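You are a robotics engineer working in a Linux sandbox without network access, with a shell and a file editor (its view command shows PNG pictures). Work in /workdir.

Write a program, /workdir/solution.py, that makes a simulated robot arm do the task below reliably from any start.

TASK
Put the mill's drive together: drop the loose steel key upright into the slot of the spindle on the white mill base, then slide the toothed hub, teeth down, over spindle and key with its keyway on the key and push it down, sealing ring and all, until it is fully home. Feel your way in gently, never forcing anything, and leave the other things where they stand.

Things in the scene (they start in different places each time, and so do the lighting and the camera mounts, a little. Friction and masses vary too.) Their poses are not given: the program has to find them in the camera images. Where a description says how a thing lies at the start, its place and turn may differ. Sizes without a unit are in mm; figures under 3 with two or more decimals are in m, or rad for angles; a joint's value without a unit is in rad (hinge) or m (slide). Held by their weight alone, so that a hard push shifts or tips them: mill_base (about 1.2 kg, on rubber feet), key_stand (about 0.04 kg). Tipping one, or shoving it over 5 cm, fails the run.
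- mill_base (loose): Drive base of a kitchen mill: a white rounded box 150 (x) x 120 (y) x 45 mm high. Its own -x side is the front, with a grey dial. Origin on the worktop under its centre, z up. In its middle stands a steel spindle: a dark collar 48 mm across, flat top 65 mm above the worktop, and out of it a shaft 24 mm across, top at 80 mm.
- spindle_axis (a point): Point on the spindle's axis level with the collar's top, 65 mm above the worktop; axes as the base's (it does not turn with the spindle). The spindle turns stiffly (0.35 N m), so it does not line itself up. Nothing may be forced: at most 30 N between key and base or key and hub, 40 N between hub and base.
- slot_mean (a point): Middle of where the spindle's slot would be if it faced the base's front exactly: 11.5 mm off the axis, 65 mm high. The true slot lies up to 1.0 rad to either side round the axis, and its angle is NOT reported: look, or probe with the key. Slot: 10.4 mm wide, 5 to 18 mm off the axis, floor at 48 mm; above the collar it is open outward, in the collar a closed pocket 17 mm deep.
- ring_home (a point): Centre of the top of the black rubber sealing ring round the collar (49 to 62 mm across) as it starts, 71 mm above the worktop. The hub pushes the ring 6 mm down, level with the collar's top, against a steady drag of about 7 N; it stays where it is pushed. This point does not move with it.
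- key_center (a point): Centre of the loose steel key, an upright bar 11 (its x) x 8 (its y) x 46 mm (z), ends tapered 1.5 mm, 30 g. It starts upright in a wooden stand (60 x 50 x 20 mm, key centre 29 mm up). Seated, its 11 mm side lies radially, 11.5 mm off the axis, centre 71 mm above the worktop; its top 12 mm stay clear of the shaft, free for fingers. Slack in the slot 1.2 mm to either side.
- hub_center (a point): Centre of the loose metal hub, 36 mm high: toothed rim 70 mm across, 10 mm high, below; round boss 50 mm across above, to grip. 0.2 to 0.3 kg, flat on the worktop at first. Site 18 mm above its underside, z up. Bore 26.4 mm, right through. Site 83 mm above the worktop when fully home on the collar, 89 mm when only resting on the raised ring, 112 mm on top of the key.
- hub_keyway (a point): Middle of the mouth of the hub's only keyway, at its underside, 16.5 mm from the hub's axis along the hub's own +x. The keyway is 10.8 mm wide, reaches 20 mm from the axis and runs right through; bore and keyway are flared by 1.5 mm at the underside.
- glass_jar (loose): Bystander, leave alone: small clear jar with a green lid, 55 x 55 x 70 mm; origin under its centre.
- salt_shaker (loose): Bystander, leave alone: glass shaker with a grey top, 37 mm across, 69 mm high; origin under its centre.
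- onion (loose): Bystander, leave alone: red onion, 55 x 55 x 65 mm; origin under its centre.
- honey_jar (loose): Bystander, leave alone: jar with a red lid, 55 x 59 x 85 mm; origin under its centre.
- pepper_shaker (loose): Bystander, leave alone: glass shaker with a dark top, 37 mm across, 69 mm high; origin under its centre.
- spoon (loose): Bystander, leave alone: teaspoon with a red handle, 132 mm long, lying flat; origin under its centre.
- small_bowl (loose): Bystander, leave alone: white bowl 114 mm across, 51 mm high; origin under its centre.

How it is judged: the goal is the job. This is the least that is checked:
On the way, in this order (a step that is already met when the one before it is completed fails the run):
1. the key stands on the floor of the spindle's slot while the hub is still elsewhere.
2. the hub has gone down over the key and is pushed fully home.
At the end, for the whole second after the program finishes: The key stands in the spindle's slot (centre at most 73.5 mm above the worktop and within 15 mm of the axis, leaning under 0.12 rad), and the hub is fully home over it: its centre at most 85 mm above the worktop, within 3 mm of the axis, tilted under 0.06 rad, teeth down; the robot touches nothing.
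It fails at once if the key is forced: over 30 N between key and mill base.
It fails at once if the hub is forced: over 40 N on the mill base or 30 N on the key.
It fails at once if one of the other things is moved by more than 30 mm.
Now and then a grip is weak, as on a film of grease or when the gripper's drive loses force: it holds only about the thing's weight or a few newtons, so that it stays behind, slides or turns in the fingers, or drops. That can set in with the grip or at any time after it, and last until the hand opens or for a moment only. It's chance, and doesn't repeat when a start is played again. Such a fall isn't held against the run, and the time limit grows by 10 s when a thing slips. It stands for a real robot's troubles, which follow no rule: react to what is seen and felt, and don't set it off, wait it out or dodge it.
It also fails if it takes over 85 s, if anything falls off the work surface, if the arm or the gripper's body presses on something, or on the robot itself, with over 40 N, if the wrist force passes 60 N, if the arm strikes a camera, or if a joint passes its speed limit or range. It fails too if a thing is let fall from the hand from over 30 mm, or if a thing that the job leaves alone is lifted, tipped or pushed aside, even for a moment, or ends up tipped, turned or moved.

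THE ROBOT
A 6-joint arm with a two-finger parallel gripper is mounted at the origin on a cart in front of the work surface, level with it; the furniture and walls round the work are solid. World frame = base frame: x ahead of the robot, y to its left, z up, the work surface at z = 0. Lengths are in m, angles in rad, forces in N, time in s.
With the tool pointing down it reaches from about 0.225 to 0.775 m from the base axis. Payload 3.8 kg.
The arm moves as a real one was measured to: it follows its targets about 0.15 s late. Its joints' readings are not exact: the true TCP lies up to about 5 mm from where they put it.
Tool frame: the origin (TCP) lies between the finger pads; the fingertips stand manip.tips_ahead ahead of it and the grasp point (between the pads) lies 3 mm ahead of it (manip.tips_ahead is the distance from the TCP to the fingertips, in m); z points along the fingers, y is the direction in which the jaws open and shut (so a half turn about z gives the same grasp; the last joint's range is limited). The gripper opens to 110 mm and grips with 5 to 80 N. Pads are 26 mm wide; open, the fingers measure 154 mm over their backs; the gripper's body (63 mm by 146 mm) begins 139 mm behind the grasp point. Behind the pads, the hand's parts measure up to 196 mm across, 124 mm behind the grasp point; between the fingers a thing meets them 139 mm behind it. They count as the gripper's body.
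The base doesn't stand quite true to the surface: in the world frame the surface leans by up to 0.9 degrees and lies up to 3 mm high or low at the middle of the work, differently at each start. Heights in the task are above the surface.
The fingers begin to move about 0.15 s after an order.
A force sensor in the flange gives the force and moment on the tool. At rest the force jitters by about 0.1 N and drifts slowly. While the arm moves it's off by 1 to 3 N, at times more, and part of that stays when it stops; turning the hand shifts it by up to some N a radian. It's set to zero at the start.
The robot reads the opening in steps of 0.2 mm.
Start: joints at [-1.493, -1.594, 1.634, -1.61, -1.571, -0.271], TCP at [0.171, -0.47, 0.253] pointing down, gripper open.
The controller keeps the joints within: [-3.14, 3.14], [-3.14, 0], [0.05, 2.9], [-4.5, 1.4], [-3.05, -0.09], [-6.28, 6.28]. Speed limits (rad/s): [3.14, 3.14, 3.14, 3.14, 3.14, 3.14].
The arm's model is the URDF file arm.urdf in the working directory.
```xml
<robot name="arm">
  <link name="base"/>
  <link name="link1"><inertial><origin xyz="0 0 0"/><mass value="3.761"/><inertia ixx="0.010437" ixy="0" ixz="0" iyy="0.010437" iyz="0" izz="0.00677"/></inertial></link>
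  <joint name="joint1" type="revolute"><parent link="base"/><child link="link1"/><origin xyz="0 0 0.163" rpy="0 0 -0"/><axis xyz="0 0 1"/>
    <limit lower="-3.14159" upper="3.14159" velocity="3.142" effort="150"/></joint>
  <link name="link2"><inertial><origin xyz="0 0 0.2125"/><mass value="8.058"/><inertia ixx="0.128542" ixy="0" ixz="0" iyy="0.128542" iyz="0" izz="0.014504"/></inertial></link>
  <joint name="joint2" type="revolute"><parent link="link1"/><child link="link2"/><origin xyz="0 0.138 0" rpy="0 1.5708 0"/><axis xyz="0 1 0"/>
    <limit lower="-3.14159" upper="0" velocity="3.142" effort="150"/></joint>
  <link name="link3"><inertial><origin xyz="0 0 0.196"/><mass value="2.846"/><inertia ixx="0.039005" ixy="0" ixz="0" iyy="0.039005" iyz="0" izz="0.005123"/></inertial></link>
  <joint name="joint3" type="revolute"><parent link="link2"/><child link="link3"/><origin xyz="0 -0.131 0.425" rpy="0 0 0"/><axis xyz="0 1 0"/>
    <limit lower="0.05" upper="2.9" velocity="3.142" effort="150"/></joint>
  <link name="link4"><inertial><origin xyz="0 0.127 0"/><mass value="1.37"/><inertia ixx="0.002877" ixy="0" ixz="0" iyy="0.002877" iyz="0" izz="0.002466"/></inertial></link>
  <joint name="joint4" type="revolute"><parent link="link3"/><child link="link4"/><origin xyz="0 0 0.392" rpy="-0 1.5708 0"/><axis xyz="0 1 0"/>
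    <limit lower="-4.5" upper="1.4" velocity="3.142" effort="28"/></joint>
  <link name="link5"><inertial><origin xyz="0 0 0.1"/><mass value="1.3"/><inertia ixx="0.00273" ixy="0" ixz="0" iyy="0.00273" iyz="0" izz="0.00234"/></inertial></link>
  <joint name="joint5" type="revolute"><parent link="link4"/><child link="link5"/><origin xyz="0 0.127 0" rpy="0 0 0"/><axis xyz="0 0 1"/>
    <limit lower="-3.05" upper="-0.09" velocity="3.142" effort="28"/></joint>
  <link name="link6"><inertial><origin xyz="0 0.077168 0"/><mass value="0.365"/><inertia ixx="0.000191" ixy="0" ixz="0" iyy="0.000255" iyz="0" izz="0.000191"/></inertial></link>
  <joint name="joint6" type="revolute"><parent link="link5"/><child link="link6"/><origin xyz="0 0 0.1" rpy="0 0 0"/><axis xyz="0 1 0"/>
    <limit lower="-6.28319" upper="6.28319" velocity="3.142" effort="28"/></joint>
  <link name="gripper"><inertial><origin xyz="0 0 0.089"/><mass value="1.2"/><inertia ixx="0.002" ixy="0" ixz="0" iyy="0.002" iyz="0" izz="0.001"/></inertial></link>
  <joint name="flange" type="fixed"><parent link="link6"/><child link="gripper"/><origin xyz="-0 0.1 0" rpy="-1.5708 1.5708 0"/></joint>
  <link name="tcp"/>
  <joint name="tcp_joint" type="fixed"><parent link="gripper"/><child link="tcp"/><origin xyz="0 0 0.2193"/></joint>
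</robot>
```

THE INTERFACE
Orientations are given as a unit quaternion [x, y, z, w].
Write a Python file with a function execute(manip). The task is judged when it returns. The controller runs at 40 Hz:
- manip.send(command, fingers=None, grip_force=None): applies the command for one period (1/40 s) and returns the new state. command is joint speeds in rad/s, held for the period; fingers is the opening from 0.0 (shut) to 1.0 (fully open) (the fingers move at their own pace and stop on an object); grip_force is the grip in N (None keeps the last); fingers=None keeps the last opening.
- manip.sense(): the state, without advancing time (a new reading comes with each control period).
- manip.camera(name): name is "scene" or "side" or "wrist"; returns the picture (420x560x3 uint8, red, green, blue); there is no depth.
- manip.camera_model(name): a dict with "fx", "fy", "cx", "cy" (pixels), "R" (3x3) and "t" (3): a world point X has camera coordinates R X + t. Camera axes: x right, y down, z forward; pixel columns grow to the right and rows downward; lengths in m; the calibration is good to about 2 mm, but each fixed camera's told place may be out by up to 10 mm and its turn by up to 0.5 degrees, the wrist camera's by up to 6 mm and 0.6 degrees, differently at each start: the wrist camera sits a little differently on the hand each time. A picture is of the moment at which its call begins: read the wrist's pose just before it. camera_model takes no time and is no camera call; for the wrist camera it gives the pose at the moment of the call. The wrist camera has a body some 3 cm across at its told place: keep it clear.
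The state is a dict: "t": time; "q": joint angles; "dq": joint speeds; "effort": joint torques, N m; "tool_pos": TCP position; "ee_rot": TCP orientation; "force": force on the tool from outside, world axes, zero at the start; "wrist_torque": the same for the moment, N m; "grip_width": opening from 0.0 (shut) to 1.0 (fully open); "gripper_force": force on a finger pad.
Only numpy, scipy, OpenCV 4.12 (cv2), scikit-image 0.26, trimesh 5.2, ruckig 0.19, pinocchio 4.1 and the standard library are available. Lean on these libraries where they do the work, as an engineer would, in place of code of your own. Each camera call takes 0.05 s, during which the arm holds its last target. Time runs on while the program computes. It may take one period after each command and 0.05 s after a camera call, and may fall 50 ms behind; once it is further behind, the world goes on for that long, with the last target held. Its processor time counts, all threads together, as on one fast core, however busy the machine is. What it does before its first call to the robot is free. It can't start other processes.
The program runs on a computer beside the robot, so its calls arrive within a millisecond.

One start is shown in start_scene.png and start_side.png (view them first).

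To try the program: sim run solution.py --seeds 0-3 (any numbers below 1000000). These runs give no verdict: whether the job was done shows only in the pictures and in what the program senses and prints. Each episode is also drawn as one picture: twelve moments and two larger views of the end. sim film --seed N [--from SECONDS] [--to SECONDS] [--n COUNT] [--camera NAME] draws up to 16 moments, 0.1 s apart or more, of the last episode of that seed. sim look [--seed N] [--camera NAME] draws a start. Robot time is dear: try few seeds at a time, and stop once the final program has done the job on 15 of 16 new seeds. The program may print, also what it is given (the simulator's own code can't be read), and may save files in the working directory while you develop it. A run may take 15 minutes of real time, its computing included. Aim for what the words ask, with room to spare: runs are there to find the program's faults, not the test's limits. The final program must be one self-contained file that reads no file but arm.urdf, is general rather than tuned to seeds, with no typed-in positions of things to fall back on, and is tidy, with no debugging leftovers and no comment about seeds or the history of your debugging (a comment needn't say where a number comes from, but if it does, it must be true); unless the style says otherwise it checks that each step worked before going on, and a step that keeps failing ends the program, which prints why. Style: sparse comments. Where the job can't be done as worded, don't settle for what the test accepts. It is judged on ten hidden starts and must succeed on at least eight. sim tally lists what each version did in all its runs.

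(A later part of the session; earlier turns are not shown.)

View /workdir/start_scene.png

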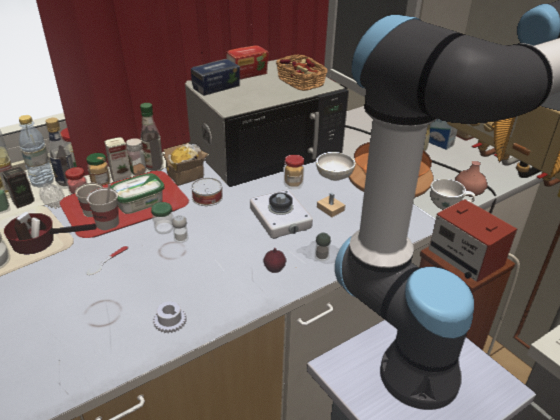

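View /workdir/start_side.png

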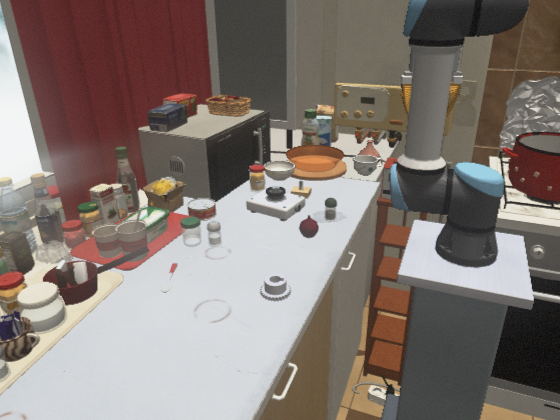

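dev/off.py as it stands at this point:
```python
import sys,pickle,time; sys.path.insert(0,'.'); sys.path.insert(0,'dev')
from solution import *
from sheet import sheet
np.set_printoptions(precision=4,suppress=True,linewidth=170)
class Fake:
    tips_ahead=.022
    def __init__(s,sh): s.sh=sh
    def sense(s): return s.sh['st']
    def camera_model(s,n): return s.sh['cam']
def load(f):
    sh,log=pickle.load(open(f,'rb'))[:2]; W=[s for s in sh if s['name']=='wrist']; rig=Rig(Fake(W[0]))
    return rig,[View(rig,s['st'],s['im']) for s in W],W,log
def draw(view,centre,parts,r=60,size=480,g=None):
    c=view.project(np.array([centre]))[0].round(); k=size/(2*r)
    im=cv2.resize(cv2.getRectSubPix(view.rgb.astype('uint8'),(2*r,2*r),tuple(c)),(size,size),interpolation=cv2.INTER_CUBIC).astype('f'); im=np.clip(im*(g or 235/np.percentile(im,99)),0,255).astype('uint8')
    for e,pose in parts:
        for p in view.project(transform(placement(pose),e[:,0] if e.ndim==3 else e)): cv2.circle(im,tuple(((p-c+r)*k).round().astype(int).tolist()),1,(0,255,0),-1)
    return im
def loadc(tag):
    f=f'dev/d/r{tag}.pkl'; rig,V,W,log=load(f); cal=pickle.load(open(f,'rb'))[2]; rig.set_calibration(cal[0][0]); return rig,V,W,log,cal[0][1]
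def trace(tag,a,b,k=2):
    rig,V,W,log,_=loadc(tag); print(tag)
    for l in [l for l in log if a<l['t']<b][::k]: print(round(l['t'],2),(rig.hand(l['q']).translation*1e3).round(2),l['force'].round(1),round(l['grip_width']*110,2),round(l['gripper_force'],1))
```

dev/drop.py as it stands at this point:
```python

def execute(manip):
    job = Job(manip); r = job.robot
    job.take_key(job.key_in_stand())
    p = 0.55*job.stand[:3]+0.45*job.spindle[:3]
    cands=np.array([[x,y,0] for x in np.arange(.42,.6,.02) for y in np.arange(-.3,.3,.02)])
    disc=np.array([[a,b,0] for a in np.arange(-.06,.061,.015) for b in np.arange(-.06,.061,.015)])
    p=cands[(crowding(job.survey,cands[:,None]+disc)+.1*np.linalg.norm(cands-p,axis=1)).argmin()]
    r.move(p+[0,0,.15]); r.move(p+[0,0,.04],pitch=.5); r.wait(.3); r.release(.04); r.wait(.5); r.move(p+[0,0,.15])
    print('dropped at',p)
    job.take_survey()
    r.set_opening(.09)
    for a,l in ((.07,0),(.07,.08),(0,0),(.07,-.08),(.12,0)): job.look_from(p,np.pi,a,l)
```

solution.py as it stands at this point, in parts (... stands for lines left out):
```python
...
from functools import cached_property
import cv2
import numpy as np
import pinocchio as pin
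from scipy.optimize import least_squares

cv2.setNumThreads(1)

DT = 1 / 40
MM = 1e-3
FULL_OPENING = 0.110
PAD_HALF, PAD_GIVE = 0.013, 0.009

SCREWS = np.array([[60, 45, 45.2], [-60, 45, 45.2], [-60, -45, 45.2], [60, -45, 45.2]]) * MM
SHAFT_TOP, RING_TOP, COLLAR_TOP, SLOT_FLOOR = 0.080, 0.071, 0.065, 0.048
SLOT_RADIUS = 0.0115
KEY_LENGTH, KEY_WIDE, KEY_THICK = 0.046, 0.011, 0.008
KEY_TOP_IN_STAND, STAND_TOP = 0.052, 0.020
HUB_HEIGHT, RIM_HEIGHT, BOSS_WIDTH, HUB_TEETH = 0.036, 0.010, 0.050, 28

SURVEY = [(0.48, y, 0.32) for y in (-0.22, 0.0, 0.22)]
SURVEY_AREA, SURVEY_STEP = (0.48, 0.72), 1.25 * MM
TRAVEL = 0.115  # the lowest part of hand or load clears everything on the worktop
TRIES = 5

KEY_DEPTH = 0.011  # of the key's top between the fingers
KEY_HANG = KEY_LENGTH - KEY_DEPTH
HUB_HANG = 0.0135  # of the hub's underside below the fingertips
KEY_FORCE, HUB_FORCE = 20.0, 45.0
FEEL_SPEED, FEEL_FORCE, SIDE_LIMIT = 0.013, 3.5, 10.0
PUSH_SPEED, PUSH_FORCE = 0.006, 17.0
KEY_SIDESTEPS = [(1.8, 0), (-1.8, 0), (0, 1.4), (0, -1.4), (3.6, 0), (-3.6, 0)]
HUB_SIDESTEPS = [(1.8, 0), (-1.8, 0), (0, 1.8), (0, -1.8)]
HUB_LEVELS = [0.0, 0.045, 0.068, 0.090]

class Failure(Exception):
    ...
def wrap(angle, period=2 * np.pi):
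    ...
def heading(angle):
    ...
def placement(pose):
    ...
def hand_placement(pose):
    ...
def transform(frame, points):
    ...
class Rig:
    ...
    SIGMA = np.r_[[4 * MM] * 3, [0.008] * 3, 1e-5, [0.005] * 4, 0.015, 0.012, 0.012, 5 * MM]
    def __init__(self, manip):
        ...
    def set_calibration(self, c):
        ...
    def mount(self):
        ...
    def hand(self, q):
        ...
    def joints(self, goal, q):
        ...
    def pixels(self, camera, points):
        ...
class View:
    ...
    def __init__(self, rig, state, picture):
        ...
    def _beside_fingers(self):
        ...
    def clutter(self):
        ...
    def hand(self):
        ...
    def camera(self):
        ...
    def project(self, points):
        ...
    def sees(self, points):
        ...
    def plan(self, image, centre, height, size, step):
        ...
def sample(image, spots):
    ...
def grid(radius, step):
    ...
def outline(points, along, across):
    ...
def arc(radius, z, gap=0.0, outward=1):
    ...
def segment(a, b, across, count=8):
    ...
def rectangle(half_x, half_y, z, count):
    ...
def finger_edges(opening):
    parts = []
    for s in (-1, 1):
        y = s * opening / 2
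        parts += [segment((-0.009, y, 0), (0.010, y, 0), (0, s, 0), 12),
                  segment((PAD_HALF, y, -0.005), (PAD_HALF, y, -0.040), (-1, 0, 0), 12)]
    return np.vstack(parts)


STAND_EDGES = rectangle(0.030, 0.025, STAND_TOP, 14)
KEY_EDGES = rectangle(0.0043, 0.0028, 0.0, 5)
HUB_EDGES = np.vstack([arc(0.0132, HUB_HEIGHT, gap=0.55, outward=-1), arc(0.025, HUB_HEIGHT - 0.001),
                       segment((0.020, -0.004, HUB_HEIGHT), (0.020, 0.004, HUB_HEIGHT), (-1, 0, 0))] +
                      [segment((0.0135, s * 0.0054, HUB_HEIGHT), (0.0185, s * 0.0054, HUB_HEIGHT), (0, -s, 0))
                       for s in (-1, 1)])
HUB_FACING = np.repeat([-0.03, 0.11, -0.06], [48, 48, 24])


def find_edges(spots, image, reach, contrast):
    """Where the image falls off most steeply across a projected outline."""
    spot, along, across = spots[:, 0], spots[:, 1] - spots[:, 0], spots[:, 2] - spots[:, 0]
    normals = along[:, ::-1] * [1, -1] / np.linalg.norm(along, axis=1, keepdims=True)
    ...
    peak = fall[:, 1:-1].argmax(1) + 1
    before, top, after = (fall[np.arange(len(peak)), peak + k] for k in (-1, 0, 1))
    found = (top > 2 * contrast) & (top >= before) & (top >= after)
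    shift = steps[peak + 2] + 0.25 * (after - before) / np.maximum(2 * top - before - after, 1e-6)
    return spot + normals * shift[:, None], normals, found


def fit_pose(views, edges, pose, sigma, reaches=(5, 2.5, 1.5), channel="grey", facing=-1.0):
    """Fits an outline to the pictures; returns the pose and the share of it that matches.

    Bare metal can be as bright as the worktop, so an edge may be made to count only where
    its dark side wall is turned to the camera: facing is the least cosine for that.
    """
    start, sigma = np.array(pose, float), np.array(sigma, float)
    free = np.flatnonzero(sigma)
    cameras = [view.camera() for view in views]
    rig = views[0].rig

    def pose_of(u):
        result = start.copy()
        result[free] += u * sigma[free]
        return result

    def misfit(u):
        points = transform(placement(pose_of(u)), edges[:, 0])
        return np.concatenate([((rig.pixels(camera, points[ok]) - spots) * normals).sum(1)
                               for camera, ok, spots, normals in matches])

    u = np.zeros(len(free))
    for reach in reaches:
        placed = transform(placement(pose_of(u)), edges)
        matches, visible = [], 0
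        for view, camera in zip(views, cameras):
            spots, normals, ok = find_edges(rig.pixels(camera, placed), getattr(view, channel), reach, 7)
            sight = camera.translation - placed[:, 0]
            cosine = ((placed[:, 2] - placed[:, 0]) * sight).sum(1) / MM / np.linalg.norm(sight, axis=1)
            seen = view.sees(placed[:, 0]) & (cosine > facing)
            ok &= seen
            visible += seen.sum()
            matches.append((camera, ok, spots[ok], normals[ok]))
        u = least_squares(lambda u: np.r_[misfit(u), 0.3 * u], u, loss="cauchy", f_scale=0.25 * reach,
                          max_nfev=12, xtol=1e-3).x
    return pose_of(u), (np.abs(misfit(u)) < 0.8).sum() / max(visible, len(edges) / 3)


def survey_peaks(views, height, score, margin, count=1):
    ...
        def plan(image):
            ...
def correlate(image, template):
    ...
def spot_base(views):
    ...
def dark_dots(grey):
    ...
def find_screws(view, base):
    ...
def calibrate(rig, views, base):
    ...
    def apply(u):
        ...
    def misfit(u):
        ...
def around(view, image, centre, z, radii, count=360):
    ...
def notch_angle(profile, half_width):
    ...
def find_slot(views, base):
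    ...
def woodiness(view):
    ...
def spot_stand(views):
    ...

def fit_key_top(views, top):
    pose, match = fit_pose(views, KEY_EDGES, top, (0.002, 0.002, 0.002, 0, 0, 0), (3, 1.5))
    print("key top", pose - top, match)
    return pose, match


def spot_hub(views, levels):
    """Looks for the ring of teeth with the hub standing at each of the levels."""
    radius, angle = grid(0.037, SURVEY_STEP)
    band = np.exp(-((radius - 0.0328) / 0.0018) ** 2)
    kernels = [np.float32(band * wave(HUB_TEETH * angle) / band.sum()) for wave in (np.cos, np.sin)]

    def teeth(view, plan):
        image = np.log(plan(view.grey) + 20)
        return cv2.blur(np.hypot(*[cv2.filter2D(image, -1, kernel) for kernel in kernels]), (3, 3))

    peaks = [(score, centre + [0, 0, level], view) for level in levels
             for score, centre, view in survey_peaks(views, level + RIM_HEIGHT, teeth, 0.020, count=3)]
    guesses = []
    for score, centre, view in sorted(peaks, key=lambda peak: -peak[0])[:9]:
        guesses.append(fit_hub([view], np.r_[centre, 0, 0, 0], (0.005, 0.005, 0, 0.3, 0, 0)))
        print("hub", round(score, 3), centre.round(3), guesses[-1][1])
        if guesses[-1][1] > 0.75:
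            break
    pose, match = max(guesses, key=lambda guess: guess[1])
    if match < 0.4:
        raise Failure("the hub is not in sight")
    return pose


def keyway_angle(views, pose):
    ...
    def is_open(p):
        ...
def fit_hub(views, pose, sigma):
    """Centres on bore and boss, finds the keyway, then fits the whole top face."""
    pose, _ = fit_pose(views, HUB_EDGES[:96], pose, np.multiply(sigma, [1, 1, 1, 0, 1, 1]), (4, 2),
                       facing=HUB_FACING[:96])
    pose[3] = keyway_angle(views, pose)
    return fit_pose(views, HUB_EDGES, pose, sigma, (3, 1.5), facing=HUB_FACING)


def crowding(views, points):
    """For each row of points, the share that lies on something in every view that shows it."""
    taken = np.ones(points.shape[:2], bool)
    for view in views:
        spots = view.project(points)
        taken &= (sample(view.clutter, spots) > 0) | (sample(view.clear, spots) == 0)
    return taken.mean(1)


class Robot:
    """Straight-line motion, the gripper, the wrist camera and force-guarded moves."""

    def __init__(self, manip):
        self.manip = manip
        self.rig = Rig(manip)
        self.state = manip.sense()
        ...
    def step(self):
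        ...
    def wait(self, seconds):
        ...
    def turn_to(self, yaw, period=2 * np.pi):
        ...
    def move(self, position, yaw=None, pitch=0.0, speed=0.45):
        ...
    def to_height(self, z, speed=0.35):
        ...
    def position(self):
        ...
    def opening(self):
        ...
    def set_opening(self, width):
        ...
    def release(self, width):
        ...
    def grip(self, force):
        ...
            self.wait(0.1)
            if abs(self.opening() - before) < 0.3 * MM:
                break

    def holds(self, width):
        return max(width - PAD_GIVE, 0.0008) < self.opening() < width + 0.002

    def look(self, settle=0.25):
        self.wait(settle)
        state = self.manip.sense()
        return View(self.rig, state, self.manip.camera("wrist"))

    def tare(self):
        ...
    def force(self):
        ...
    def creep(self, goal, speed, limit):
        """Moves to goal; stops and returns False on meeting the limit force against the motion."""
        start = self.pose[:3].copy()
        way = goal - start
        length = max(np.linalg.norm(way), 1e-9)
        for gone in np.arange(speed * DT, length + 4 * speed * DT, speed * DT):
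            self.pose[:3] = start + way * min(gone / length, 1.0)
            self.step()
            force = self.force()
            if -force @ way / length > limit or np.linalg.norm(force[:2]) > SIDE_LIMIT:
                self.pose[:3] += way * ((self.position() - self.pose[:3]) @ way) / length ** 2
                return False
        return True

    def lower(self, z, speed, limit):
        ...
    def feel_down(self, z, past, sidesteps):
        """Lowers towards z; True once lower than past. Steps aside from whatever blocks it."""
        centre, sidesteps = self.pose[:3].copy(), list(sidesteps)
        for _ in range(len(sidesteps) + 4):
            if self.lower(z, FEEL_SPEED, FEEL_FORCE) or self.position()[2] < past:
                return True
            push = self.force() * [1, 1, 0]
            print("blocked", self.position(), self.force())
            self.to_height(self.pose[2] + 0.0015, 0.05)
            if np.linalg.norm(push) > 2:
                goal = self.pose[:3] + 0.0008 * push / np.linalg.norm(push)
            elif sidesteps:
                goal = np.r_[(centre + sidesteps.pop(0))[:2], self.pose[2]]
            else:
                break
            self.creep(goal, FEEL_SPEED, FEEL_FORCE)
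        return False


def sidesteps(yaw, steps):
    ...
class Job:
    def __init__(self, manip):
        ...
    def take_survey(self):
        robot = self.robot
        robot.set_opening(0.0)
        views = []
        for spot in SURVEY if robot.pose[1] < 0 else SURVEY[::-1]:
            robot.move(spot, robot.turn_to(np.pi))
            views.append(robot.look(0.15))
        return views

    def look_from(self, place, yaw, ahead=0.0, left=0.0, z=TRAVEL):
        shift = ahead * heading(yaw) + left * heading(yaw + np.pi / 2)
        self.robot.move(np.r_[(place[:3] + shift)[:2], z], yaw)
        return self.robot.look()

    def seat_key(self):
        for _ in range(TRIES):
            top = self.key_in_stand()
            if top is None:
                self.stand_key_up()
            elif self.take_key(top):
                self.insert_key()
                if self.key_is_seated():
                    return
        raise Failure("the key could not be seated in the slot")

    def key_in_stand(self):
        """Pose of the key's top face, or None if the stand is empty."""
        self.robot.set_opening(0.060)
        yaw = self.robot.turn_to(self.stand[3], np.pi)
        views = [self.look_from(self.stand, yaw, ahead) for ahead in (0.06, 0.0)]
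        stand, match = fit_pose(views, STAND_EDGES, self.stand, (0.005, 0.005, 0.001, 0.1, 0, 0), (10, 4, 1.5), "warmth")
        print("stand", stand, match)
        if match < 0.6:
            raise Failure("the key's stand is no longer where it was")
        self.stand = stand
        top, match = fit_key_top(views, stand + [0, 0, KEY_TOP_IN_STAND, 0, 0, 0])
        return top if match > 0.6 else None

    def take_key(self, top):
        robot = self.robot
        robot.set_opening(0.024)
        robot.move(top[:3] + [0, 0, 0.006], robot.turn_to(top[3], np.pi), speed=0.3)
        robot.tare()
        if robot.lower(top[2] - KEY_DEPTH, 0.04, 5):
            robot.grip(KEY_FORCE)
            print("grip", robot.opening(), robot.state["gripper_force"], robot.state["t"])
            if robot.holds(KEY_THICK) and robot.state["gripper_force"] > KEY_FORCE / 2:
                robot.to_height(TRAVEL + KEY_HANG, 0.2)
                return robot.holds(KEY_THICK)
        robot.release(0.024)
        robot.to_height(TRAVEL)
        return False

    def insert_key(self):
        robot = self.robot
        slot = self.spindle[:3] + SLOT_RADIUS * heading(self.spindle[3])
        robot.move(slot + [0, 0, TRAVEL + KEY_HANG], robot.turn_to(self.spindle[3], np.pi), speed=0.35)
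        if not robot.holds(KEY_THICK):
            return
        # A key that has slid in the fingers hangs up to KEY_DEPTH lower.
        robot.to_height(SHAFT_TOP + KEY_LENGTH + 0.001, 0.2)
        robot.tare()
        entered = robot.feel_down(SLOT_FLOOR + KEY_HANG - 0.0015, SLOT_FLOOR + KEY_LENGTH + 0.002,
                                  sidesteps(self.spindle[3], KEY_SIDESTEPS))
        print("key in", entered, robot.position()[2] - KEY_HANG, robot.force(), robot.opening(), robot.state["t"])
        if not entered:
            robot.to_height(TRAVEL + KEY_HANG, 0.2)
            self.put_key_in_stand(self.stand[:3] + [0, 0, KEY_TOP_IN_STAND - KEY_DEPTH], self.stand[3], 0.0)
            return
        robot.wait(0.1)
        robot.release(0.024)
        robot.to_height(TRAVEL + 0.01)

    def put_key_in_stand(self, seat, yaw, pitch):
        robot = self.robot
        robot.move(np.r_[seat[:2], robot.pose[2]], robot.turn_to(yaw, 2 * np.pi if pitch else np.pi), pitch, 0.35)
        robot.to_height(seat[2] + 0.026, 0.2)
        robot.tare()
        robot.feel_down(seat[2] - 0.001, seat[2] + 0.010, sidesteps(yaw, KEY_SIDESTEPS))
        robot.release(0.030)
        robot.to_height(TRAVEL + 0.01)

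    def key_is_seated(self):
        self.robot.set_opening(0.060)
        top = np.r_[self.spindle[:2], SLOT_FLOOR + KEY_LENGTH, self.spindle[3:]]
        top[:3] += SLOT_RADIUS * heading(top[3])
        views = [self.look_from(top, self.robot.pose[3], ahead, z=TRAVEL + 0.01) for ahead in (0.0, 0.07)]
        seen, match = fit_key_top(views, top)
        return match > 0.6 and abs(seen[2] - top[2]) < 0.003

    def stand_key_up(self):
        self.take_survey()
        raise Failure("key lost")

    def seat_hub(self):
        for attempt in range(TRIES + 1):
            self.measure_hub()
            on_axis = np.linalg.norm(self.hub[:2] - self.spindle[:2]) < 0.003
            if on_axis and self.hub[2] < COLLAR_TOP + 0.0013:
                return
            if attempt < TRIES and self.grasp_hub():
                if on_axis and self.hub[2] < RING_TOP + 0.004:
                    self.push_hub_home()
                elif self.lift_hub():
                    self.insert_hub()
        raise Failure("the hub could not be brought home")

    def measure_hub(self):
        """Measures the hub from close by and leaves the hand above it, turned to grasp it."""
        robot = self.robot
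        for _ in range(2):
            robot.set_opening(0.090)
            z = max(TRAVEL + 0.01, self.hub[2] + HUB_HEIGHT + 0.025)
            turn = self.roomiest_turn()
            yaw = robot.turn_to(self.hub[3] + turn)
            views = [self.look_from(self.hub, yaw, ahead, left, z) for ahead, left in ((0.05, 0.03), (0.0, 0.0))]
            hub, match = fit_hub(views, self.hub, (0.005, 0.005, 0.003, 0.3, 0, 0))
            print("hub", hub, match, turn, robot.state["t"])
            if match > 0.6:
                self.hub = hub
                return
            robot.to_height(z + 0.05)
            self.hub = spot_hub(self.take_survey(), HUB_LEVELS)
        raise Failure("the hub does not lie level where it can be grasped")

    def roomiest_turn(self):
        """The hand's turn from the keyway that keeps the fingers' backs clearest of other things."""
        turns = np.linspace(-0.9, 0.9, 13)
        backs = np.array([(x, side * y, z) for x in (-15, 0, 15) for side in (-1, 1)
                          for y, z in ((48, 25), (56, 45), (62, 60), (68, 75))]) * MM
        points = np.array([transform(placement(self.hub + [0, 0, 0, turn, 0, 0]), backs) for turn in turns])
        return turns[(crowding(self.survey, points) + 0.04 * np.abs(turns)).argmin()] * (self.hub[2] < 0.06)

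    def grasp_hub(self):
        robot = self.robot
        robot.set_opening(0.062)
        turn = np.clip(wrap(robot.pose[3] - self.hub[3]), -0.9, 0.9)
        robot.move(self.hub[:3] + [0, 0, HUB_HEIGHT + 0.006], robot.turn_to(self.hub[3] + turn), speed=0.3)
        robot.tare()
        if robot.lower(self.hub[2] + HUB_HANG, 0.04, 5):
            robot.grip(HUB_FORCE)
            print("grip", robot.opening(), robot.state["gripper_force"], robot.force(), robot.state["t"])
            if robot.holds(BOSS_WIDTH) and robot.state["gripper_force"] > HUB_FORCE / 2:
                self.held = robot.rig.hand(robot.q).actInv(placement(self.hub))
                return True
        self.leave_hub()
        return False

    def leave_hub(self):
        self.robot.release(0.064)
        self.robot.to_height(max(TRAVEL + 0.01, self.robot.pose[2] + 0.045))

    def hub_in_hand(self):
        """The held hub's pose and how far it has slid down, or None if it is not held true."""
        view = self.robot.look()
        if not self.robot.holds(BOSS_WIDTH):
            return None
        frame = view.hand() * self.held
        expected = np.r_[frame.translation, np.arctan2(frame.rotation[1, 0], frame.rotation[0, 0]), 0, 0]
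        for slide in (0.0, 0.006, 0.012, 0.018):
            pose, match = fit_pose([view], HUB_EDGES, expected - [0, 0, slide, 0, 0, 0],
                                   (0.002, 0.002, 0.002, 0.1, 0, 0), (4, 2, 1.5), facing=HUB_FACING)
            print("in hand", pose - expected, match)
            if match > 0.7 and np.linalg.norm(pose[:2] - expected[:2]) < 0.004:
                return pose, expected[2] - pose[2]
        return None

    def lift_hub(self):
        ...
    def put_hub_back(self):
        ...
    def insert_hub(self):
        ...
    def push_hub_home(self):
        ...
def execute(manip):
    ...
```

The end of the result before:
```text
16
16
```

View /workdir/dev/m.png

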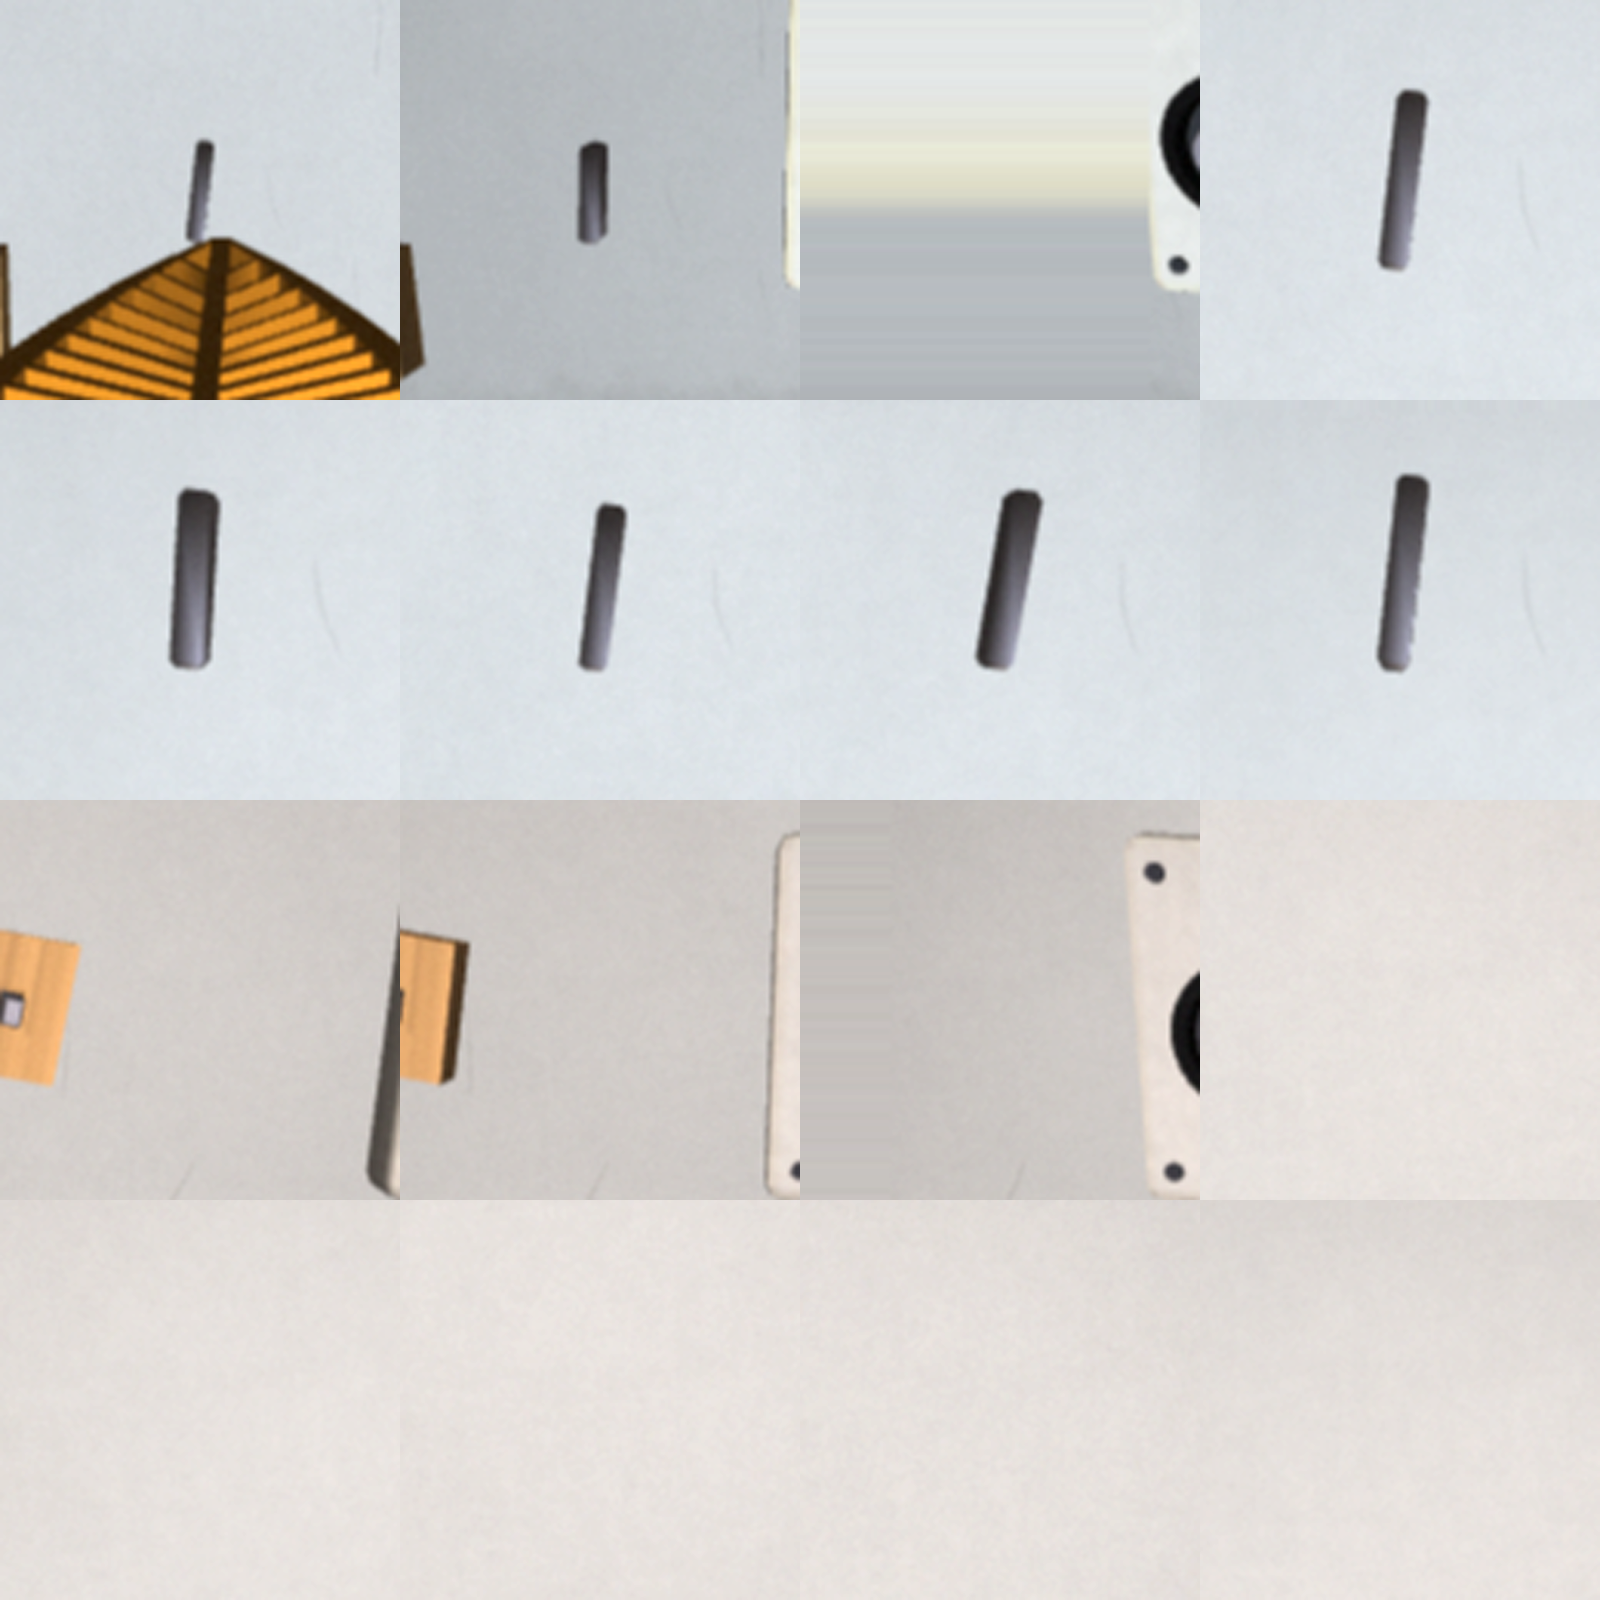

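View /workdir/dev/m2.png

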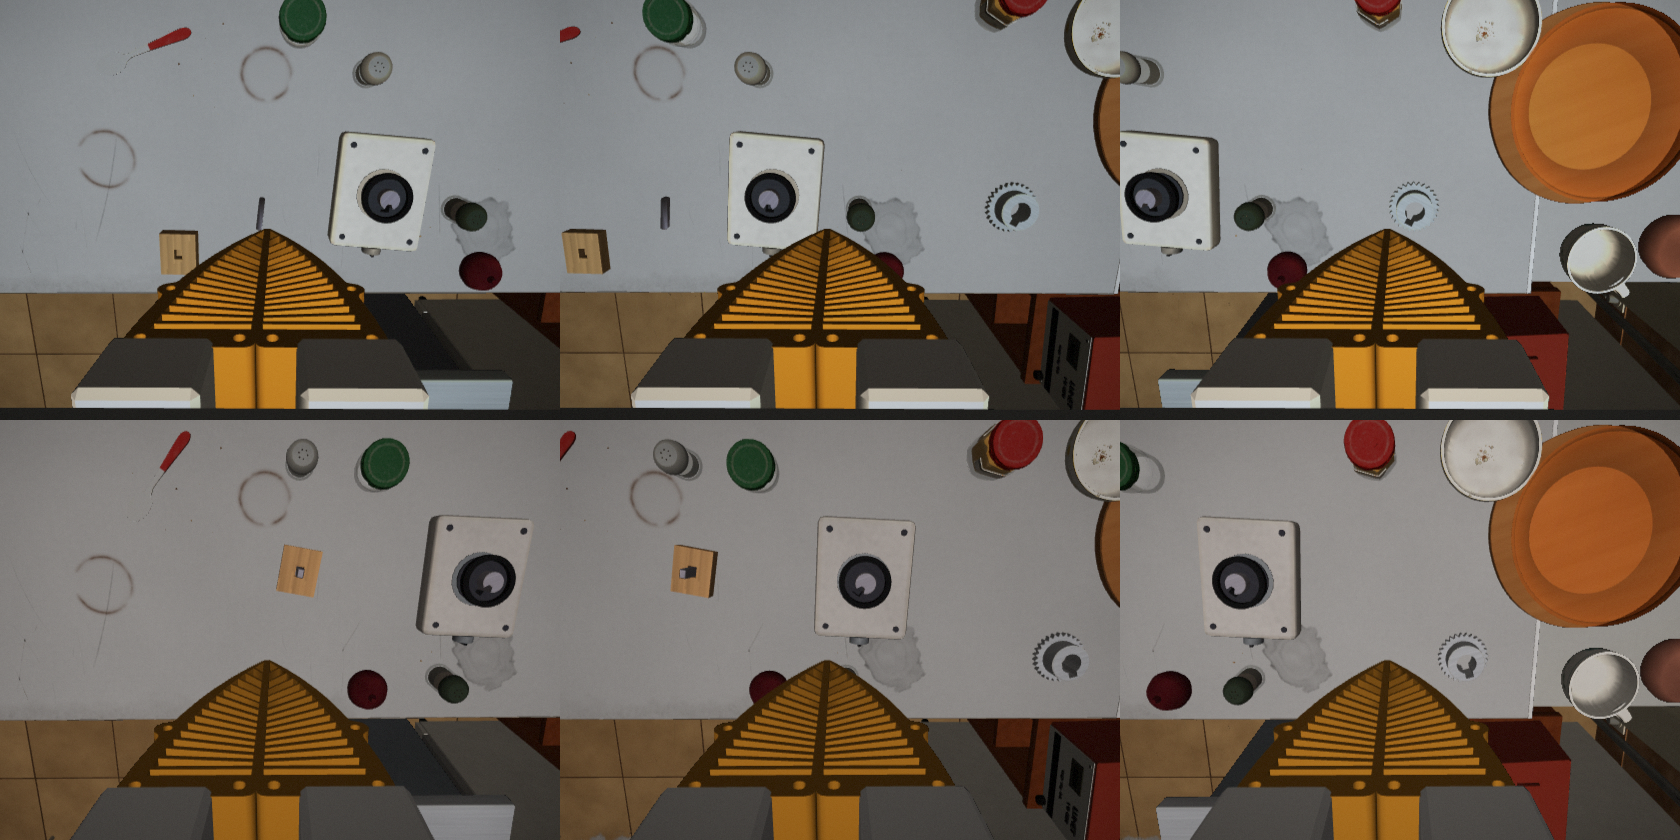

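```bash
cd /workdir; python3 - <<'E'
s=open('solution.py').read()
def rep(a,b,n=1):
    global s
    assert s.count(a)>=1,a
    s=s.replace(a,b)
rep("SURVEY = [(0.48, y, 0.32) for y in (-0.22, 0.0, 0.22)]","SURVEY = [(0.45, -0.22, 0.32), (0.48, 0.0, 0.32), (0.45, 0.22, 0.32)]")
rep("facing=-1.0):","facing=(-1, 1)):")
rep("facing is the least cosine for that.","facing is the range of that cosine.")
rep("(cosine > facing)","(cosine > facing[0]) & (cosine < facing[1])")
rep("facing=HUB_FACING[:96]","facing=(HUB_FACING[:96], 1)")
rep("facing=HUB_FACING)","facing=(HUB_FACING, 1))")
rep('''def spot_hub''','''def spot_fallen_key(before, after, base, stand):
    """Rough pose of the biggest new dark, colourless blob between two surveys, or None."""
    blobs = []
    for old, new in zip(before, after):
        centre = new.hand().translation
        was, now, warmth, clear = (view.plan(image, centre, 0.0, SURVEY_AREA, SURVEY_STEP) for view, image in (
            (old, old.rgb.max(2)), (new, new.rgb.max(2)), (new, new.warmth), (new, new.clear)))
        was = cv2.erode(was, np.ones((3, 3))) * np.median(new.grey) / np.median(old.grey)
        dark = np.uint8((now < 0.85 * was - 8) & (np.abs(warmth) < 0.3 * now) & (clear > 0))
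        _, labels, stats, _ = cv2.connectedComponentsWithStats(cv2.morphologyEx(dark, cv2.MORPH_OPEN, np.ones((2, 2))))
        for label in np.flatnonzero(stats[1:, cv2.CC_STAT_AREA] * SURVEY_STEP ** 2 > 120e-6) + 1:
            cells = np.argwhere(labels == label)[:, ::-1] - (np.array(dark.shape[::-1]) - 1) / 2
            blobs.append((centre[:2] + cells * SURVEY_STEP, new))
    if not blobs:
        return None
    cells, view = max(blobs, key=lambda blob: len(blob[0]))
    axis = np.linalg.eigh(np.cov(cells.T))[1][:, 1]
    ground, eye = np.r_[cells.mean(0), 0.0], view.camera().translation
    for support, size in ((base, BASE_SIZE), (stand, STAND_SIZE), (base, (np.inf, np.inf, 0.0))):
        point = ground + (eye - ground) * (size[2] + 0.005) / eye[2]
        if within(point, support, np.add(size, (0, 0, 0.01))):
            return np.r_[point, np.arctan2(axis[1], axis[0]), 0, 0]


def within(points, pose, size):
    """Whether points lie in a box of the size that stands at the pose."""
    local = np.abs(transform(placement(pose).inverse(), points))
    return (local < np.multiply(size, (0.5, 0.5, 1))).all(-1)


def fit_fallen_key(views, pose):
    """Fits the key's silhouette, lying on either of its sides."""
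    fits = []
    for width, height in ((KEY_WIDE, KEY_THICK), (KEY_THICK, KEY_WIDE)):
        edges, upper = [], []
        for side in (-1, 1):
            for level in (-1, 1):
                y, z, x = side * width / 2, level * height / 2, side * KEY_LENGTH / 2
                edges += [segment((-0.019, y, z), (0.019, y, z), (0, -side, 0), 14),
                          segment((x, -0.002, 0.65 * z), (x, 0.002, 0.65 * z), (-side, 0, 0), 5)]
                upper += [level > 0] * 19
        upper = np.array(upper, float)
        fits.append(fit_pose(views, np.vstack(edges), pose, (0.008, 0.008, 0.006, 0.2, 0, 0.2), (10, 5, 2.5, 1.5),
                             facing=(upper - 1, upper)))
    print("fallen", fits)
    return max(fits, key=lambda fit: fit[1])


def spot_hub''')
a=s.index("def crowding"); b=s.index("class Robot")
s=s[:a]+s[b:]
rep('''    def look(self, settle''','''    def is_empty(self):
        return self.fingers == 0 and self.opening() < EMPTY

    def look(self, settle''')
rep("max(width - PAD_GIVE, 0.0008)","max(width - PAD_GIVE, EMPTY)")
rep("PAD_HALF, PAD_GIVE = 0.013, 0.009","PAD_HALF, PAD_GIVE, EMPTY = 0.013, 0.009, 0.0008\nWRIST_BEHIND_TIPS = 0.341")
rep("KEY_TOP_IN_STAND, STAND_TOP = 0.052, 0.020","BASE_SIZE, STAND_SIZE = (0.150, 0.120, 0.045), (0.060, 0.050, 0.020)\nKEY_TOP_IN_STAND, STAND_TOP = 0.052, STAND_SIZE[2]")
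rep("> SIDE_LIMIT:","> SIDE_LIMIT or self.is_empty():")
rep('''            push = self.force() * [1, 1, 0]
''','''            if self.is_empty():
                break
            push = self.force() * [1, 1, 0]
''')
rep('''        views = []
        for spot in SURVEY if robot.pose[1] < 0 else SURVEY[::-1]:
            robot.move(spot, robot.turn_to(np.pi))
            views.append(robot.look(0.15))
        return views
''','''        views, order = [], 1 if robot.pose[1] < 0 else -1
        for spot in SURVEY[::order]:
            robot.move(spot, robot.turn_to(np.pi), speed=0.55)
            views.append(robot.look(0.15))
        return views[::order]

    def crowding(self, points):
        """For each row of points, the share that may be inside something on the worktop."""
        taken = points[..., 2] < 0.095
        for view in self.survey:
            spots = view.project(points)
            taken &= (sample(view.clutter, spots) > 0) | (sample(view.clear, spots) == 0)
        taken &= ~within(points, self.base, (0.16, 0.13, 0.2))
        taken |= within(points, self.base, BASE_SIZE) | within(points, self.base, (0.06, 0.06, SHAFT_TOP))
        return taken.mean(1)

    def awkwardness(self, poses):
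        """Cost of each tilted hand pose: things in the fingers' way, and the wrist's reach."""
        frames = [hand_placement(pose) for pose in poses]
        wrists = np.array([transform(frame, np.array([0, 0, -WRIST_BEHIND_TIPS])) for frame in frames])
        radius = np.hypot(wrists[:, 0], wrists[:, 1])
        excess = np.max([0 * radius, 0.32 - radius, radius - 0.72, wrists[:, 0] - 0.65], axis=0)
        return 10 * self.crowding(np.array([transform(frame, FINGER_HULL) for frame in frames])) + 30 * excess
''')
rep("crowding(self.survey, points)","self.crowding(points)")
rep('''HUB_FACING = np''','''FINGER_HULL = np.array([(x, side * (12 + 0.4 * back), -back) for x in (-16, 16) for side in (-1, -0.5, 0, 0.5, 1)
                        for back in range(10, 170, 15)]) * MM
HUB_FACING = np''')
a=s.index("    def seat_key"); b=s.index("    def seat_hub")
s=s[:a]+'''    def seat_key(self):
        top = self.key_in_stand()
        for _ in range(TRIES):
            if top is None:
                top = self.recover_key()
            elif not self.take_key(top):
                top = self.key_in_stand() if top[2] > KEY_LENGTH + 0.003 else self.key_standing(top)
            elif not self.insert_key():
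                top = self.stand_key_down(np.r_[0, 0, KEY_HANG + 0.005], 0.0)
            elif self.key_is_seated():
                return
            else:
                top = None
        raise Failure("the key could not be seated in the slot")

    def key_in_stand(self):
        """Pose of the key's top face, or None if the stand is empty."""
        self.robot.set_opening(0.060)
        yaw = self.robot.turn_to(self.stand[3], np.pi)
        views = [self.look_from(self.stand, yaw, ahead) for ahead in (0.06, 0.0)]
        stand, match = fit_pose(views, STAND_EDGES, self.stand, (0.005, 0.005, 0.001, 0.1, 0, 0), (10, 4, 1.5), "warmth")
        print("stand", stand, match)
        if match < 0.6:
            raise Failure("the key's stand is no longer where it was")
        self.stand = stand
        return fit_key_top(views, stand + [0, 0, KEY_TOP_IN_STAND, 0, 0, 0])

    def key_standing(self, top):
        """Measured pose of the top face of a key expected upright there, or None."""
        self.robot.set_opening(0.060)
        yaw = self.robot.turn_to(top[3], np.pi)
        return fit_key_top([self.look_from(top, yaw, ahead, z=TRAVEL + 0.01) for ahead in (0.0, 0.07)], top)

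    def take_key(self, top):
        robot = self.robot
        robot.set_opening(0.024)
        robot.move(np.r_[top[:2], top[2] + 0.05], robot.turn_to(top[3], np.pi))
        robot.to_height(top[2] + 0.006)
        robot.tare()
        if robot.lower(top[2] - KEY_DEPTH, 0.04, 5):
            robot.grip(KEY_FORCE)
            print("grip", robot.opening(), robot.state["gripper_force"], robot.state["t"])
            if robot.holds(KEY_THICK) and robot.state["gripper_force"] > KEY_FORCE / 2:
                robot.to_height(TRAVEL + KEY_HANG, 0.2)
                return robot.holds(KEY_THICK)
        robot.release(0.024)
        robot.to_height(TRAVEL)
        return False

    def insert_key(self):
        """Takes the key to the slot; False if it would not go in and is still in the hand."""
        robot = self.robot
        slot = self.spindle[:3] + SLOT_RADIUS * heading(self.spindle[3])
        robot.move(slot + [0, 0, TRAVEL + KEY_HANG], robot.turn_to(self.spindle[3], np.pi), speed=0.35)
        if robot.is_empty():
            return True
        # A key that has slid in the fingers hangs up to KEY_DEPTH lower.
        robot.to_height(SHAFT_TOP + KEY_LENGTH + 0.001, 0.2)
        robot.tare()
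        entered = robot.feel_down(SLOT_FLOOR + KEY_HANG - 0.0015, SLOT_FLOOR + KEY_LENGTH + 0.002,
                                  sidesteps(self.spindle[3], KEY_SIDESTEPS))
        print("key in", entered, robot.position()[2] - KEY_HANG, robot.force(), robot.opening(), robot.state["t"])
        if not entered and not robot.is_empty():
            robot.to_height(TRAVEL + KEY_HANG, 0.2)
            return False
        robot.wait(0.1)
        robot.release(0.024)
        robot.to_height(TRAVEL + 0.01)
        return True

    def key_is_seated(self):
        slot = self.spindle[:3] + SLOT_RADIUS * heading(self.spindle[3])
        return self.key_standing(np.r_[slot[:2], SLOT_FLOOR + KEY_LENGTH, self.spindle[3:]]) is not None

    def recover_key(self):
        """Finds a fallen key and stands it up; the pose of its top face, or None."""
        robot = self.robot
        key = spot_fallen_key(self.survey, self.take_survey(), self.base, self.stand)
        print("spotted", key, robot.state["t"])
        if key is None:
            return self.key_in_stand()
        robot.set_opening(0.060)
        across = 0.045 * heading(key[3] + np.pi / 2)
        views = [self.look_from(key[:3] + side * across, robot.pose[3], 0.06, z=TRAVEL + 0.01) for side in (-1, 1)]
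        key, match = fit_fallen_key(views, key)
        if match < 0.45:
            return self.key_in_stand()

        # The leading corners of the tilted fingers take one end, so that the key can swing upright.
        options = []
        for end in (-1, 1):
            axis = end * placement(key).rotation[:, 0]
            yaw, slope = np.arctan2(axis[1], axis[0]), np.arcsin(axis[2])
            for tilt in (0.45, 0.6, 0.75):
                pitch = -tilt - slope / 2
                corner = key[:3] - 0.013 * axis - [0, 0, 0.003]
                tips = corner + PAD_HALF * hand_placement((0, 0, 0, yaw, pitch)).rotation[:, 0]
                options.append((np.r_[tips, yaw, pitch], key[:3] + KEY_LENGTH / 2 * axis, pitch + slope + np.pi / 2))
        costs = self.awkwardness([pose for pose, _, _ in options]) + [0.3 * upright for _, _, upright in options]
        print("options", costs)
        pose, foot, upright = options[costs.argmin()]
        robot.set_opening(0.022)
        robot.move(np.r_[pose[:2], TRAVEL + 0.01], robot.turn_to(pose[3]))
        robot.move(np.r_[pose[:2], TRAVEL], pitch=pose[4])
        robot.to_height(pose[2] + 0.015, 0.25)
        robot.tare()
        r = robot.lower(pose[2], 0.015, FEEL_FORCE)
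        robot.grip(TILTED_FORCE)
        print("tilted grip", r, pose, robot.position(), robot.opening(), robot.force(), robot.state["t"])
        foot_in_hand = robot.rig.hand(robot.q).actInv(foot)
        robot.to_height(TRAVEL + 0.04, 0.2)
        if robot.is_empty():
            robot.move(robot.pose[:3])
            return None
        return self.stand_key_down(foot_in_hand, upright)

    def stand_key_down(self, foot_in_hand, pitch):
        """Stands the held key on a clear spot; the pose of its top face, or None."""
        robot = self.robot
        thin_way = robot.opening() < KEY_THICK - 0.001
        spots = np.array([(x, y, 0.0) for x in np.arange(0.40, 0.59, 0.03) for y in np.arange(-0.27, 0.34, 0.03)])
        patch = np.array([r * heading(a) for r in (0.01, 0.03, 0.05) for a in np.arange(0, 6.2, 0.5)]) + [0, 0, 0.005]
        costs = 10 * self.crowding(spots[:, None] + patch) + np.linalg.norm(spots - robot.pose[:3], axis=1)
        options = [(cost, spot, yaw) for cost, spot in sorted(zip(costs, spots), key=lambda pair: pair[0])[:30]
                   for yaw in robot.pose[3] + np.linspace(-np.pi, np.pi, 13)]
        poses = [np.r_[spot - hand_placement((0, 0, 0, yaw, pitch)).act(foot_in_hand), yaw, pitch]
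                 for _, spot, yaw in options]
        costs = self.awkwardness(poses) + [cost + 0.1 * abs(yaw - robot.pose[3]) for cost, _, yaw in options]
        pose, spot = poses[costs.argmin()], options[costs.argmin()][1]
        print("stand down", pose, costs.min(), thin_way)
        robot.move(np.r_[pose[:2], TRAVEL + 0.04], robot.turn_to(pose[3]), speed=0.35)
        robot.move(np.r_[pose[:2], TRAVEL + 0.04], pitch=pitch)
        robot.to_height(pose[2] + 0.008, 0.2)
        robot.tare()
        r = robot.lower(pose[2] - 0.012, 0.008, 1.5)
        robot.wait(0.2)
        print("stood", r, robot.position(), robot.force(), robot.opening(), robot.state["t"])
        robot.release(0.030)
        robot.to_height(TRAVEL)
        return self.key_standing(np.r_[spot[:2], KEY_LENGTH, pose[3] + (0 if thin_way else np.pi / 2), 0, 0])

'''+s[b:]
rep('''    print("key top", pose - top, match)
    return pose, match''','''    print("key top", pose - top, match)
    return pose if match > 0.6 and abs(pose[2] - top[2]) < 0.003 else None''')
rep("KEY_FORCE, HUB_FORCE = 20.0, 45.0","KEY_FORCE, TILTED_FORCE, HUB_FORCE = 20.0, 12.0, 45.0")
rep("TRIES = 5","TRIES = 6")
open('solution.py','w').write(s)
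E
cat > dev/t5.py <<'E'
from off import *
for tag,p in (('3132',[.42,.24,0]),('4254',[.52,.1,0])):
    rig,V,W,log,base=loadc(tag); st=spot_stand(V[:3]); t=time.process_time()
    k=spot_fallen_key(V[:3],V[8:11][::-1],base,st); print(k,time.process_time()-t)
    if k is not None: print(fit_fallen_key([V[12],V[14]],k))
E
python3 dev/t5.py
cat > dev/drop.py <<'E'

_ins = Job.insert_key
def _insert(job):
    r = job.robot
    if getattr(job,'dropped',0): return _ins(job)
    job.dropped=1
    rng=np.random.default_rng(int(job.stand[0]*1e6))
    p = 0.55*job.stand[:3]+0.45*job.spindle[:3]
    cands=np.array([[x,y,0] for x in np.arange(.42,.6,.02) for y in np.arange(-.3,.3,.02)])
    disc=np.array([[a,b,0.001] for a in np.arange(-.05,.051,.0125) for b in np.arange(-.05,.051,.0125)])
    p=cands[(job.crowding(cands[:,None]+disc)+.1*np.linalg.norm(cands-p,axis=1)).argmin()]
    r.move(p+[0,0,.15],r.turn_to(rng.uniform(0,3.14),np.pi)); r.move(p+[0,0,.04],pitch=.45); r.wait(.2); r.release(.04); r.move(p+[0,0,.15]); r.set_opening(0)
    print('dropped at',p,r.state['t'])
    return _ins(job)
Job.insert_key=_insert
E
cat solution.py dev/drop.py dev/wrap.py > dev/run.py; sim run dev/run.py --seeds 6-7
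```

```text
stand [np.float64(1.0)]
[0.4258 0.2411 0.005  2.993  0.     0.    ] 0.17056150700000017
fallen [(array([0.4248, 0.2395, 0.0018, 3.0216, 0.    , 0.002 ]), np.float64(0.618421052631579)), (array([0.4248, 0.2394, 0.0061, 3.022 , 0.    , 0.0048]), np.float64(1.0))]
(array([0.4248, 0.2394, 0.0061, 3.022 , 0.    , 0.0048]), np.float64(1.0))
stand [np.float64(1.0)]
None 0.132927295
seed 6: ran (65.37 s, 0.17 s of it while the program computed)
  peaks (forces smoothed over 0.04 s; joint_speed as a share of its limit): {'wrist_N': 17.1, 'joint_speed': 0.72}
  printed:
    cal 0.03431467041605174 [-0.72 -0.48  1.11  0.58  0.26  0.45  0.    0.35  0.36  0.92  0.13  1.06  0.04 -0.92 -0.27 -0.33 -0.12  0.27 -0.21] [4, 4, 4, 4, 4, 4] [45, 48, 48]
    stand [np.float64(1.0)]
    hub 0.051 [ 0.398 -0.315  0.   ] 0.9824561403508771
    spindle [ 0.5097 -0.0363  0.      2.5079  0.      0.    ] [np.float64(2.522), np.float64(2.499), np.float64(2.503)]
    stand [0.5189 0.1855 0.0011 2.9551 0.     0.    ] 1.0
    key top [-0.0003  0.      0.0006  0.      0.      0.    ] 0.975
    grip 0.005303891402714932 20.000110273249447 11.525
    dropped at [0.52 0.08 0.  ] 15.725
    key top [-0.0002 -0.0003  0.      0.      0.      0.    ] 0.05
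    spotted [0.5196 0.0716 0.005  1.4052 0.     0.    ] 23.0
    fallen [(array([ 0.517 ,  0.071 ,  0.0055,  1.4125,  0.    , -0.0103]), np.float64(0.618421052631579)), (array([0.5183, 0.0707, 0.0057, 1.4149, 0.    , 0.0087]), np.float64(0.9736842105263158))]
    options [0.3375 0.2925 0.2475 0.3349 0.2899 0.8813]
    tilted grip True [ 0.5189  0.0742  0.0114 -1.7267 -0.7543] [0.5188 0.0742 0.0115] 0.005745882352941177 [-0.2185 -0.1092  0.3455] 29.825
    stand down [0.5191 0.0843 0.0265 4.5565 0.8251] 0.15580713663501314 True
    stood False [0.5192 0.0843 0.0278] [-0.2117 -0.2474  1.7266] 0.005745882352941177 35.725
    key top [-0.0001 -0.0017 -0.0009  0.      0.      0.    ] 1.0
    grip 0.005524886877828055 20.000013497192413 41.15
    key in True 0.047321484536538075 [ 0.1607 -0.0882 -0.7304] 0.005524886877828055 47.3
    key top [-0.0003  0.0002  0.0006  0.      0.      0.    ] 0.95
    hub [ 0.3974 -0.3155 -0.0014  3.4206  0.      0.    ] 1.0 -1.1102230246251565e-16 52.1
    grip 0.04663004524886878 45.00065016480221 [-0.5751  1.1227  2.4642] 54.3
    in hand [0.0001 0.     0.0007 0.0044 0.     0.    ] 1.0
    in hand [ 0.0001 -0.0001  0.0007  0.0058  0.      0.    ] 1.0
    home False 0.0646801237655378 [-7.3541  2.1351 18.7076] 61.5
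    hub [ 0.51   -0.036   0.0654  2.5044  0.      0.    ] 1.0 -0.0 63.95
    done: the key is seated and the hub is home
    tag 4254 end 64.0
seed 7: ran (64.96 s, 0.28 s of it while the program computed)
  peaks (forces smoothed over 0.04 s; joint_speed as a share of its limit): {'wrist_N': 5.5, 'joint_speed': 0.7}
  printed:
    cal 0.03361027735726907 [ 0.4  -0.09  0.45  1.11 -0.52  0.7   0.    0.25  0.12  1.13  0.15  1.06 -0.91  0.8  -0.07 -0.55  0.18  0.08 -0.61] [4, 4, 4, 4, 4, 4] [48, 48, 48]
    stand [np.float64(1.0)]
    hub 0.052 [0.386 0.264 0.   ] 1.0
    spindle [0.564  0.038  0.     3.6173 0.     0.    ] [np.float64(3.613), np.float64(3.605), np.float64(3.634)]
    stand [ 0.486  -0.1735 -0.0002  0.4567  0.      0.    ] 1.0
    key top [-0.0003  0.0001 -0.0004  0.      0.      0.    ] 1.0
    grip 0.005524886877828055 20.00006188172847 11.4583
    dropped at [ 0.52 -0.08  0.  ] 15.1333
    key top [-0.0001  0.0002 -0.      0.      0.      0.    ] 0.05
    spotted [ 0.5291 -0.068   0.005   0.9136  0.      0.    ] 21.4083
    fallen [(array([ 0.5266, -0.0686,  0.0048,  0.9077,  0.    , -0.0108]), np.float64(0.6052631578947368)), (array([ 0.5277, -0.0694,  0.0055,  0.9062,  0.    , -0.0111]), np.float64(1.0))]
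    options [0.3346 0.2896 1.3672 0.3379 0.2929 0.3388]
    tilted grip False [ 0.529  -0.0676  0.01   -2.2354 -0.5945] [ 0.529  -0.0676  0.0119] 0.005524886877828055 [ 0.1072 -0.3127 -0.2524] 27.7333
    stand down [ 0.5761 -0.095   0.0253  4.0478  0.9653] 0.16469227207069015 True
    stood False [ 0.5761 -0.095   0.0257] [ 0.1908 -0.1544  0.158 ] 0.0033149321266968327 33.7333
    key top [-0.0015 -0.0018 -0.0018  0.      0.      0.    ] 1.0
    grip 0.003756923076923077 20.000159796327353 39.3583
    key in True 0.050246604458023855 [-0.1337 -0.0371  4.1402] 0.0028729411764705885 45.1333
    key top [ 0.0004 -0.0003  0.0025  0.      0.      0.    ] 0.575
    spotted None 50.2833
    stand [ 0.4858 -0.1734  0.0001  0.4575  0.      0.    ] 1.0
    key top [0.0029 0.0006 0.0183 0.     0.     0.    ] 0.375
    spotted None 55.1583
    stand [ 0.4858 -0.1735 -0.      0.4565  0.      0.    ] 1.0
    key top [0.003  0.0006 0.0185 0.     0.     0.    ] 0.375
    spotted None 60.8333
    stand [ 0.4858 -0.1734 -0.      0.4579  0.      0.    ] 1.0
    key top [0.003  0.0005 0.0187 0.     0.     0.    ] 0.375
    stopped: the key could not be seated in the slot
    tag 6185 end 63.5833
seed 6 drawn, picture: /workdir/pics/film_12_6.png
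seed 7 drawn, picture: /workdir/pics/film_12_7.png
2 run
```

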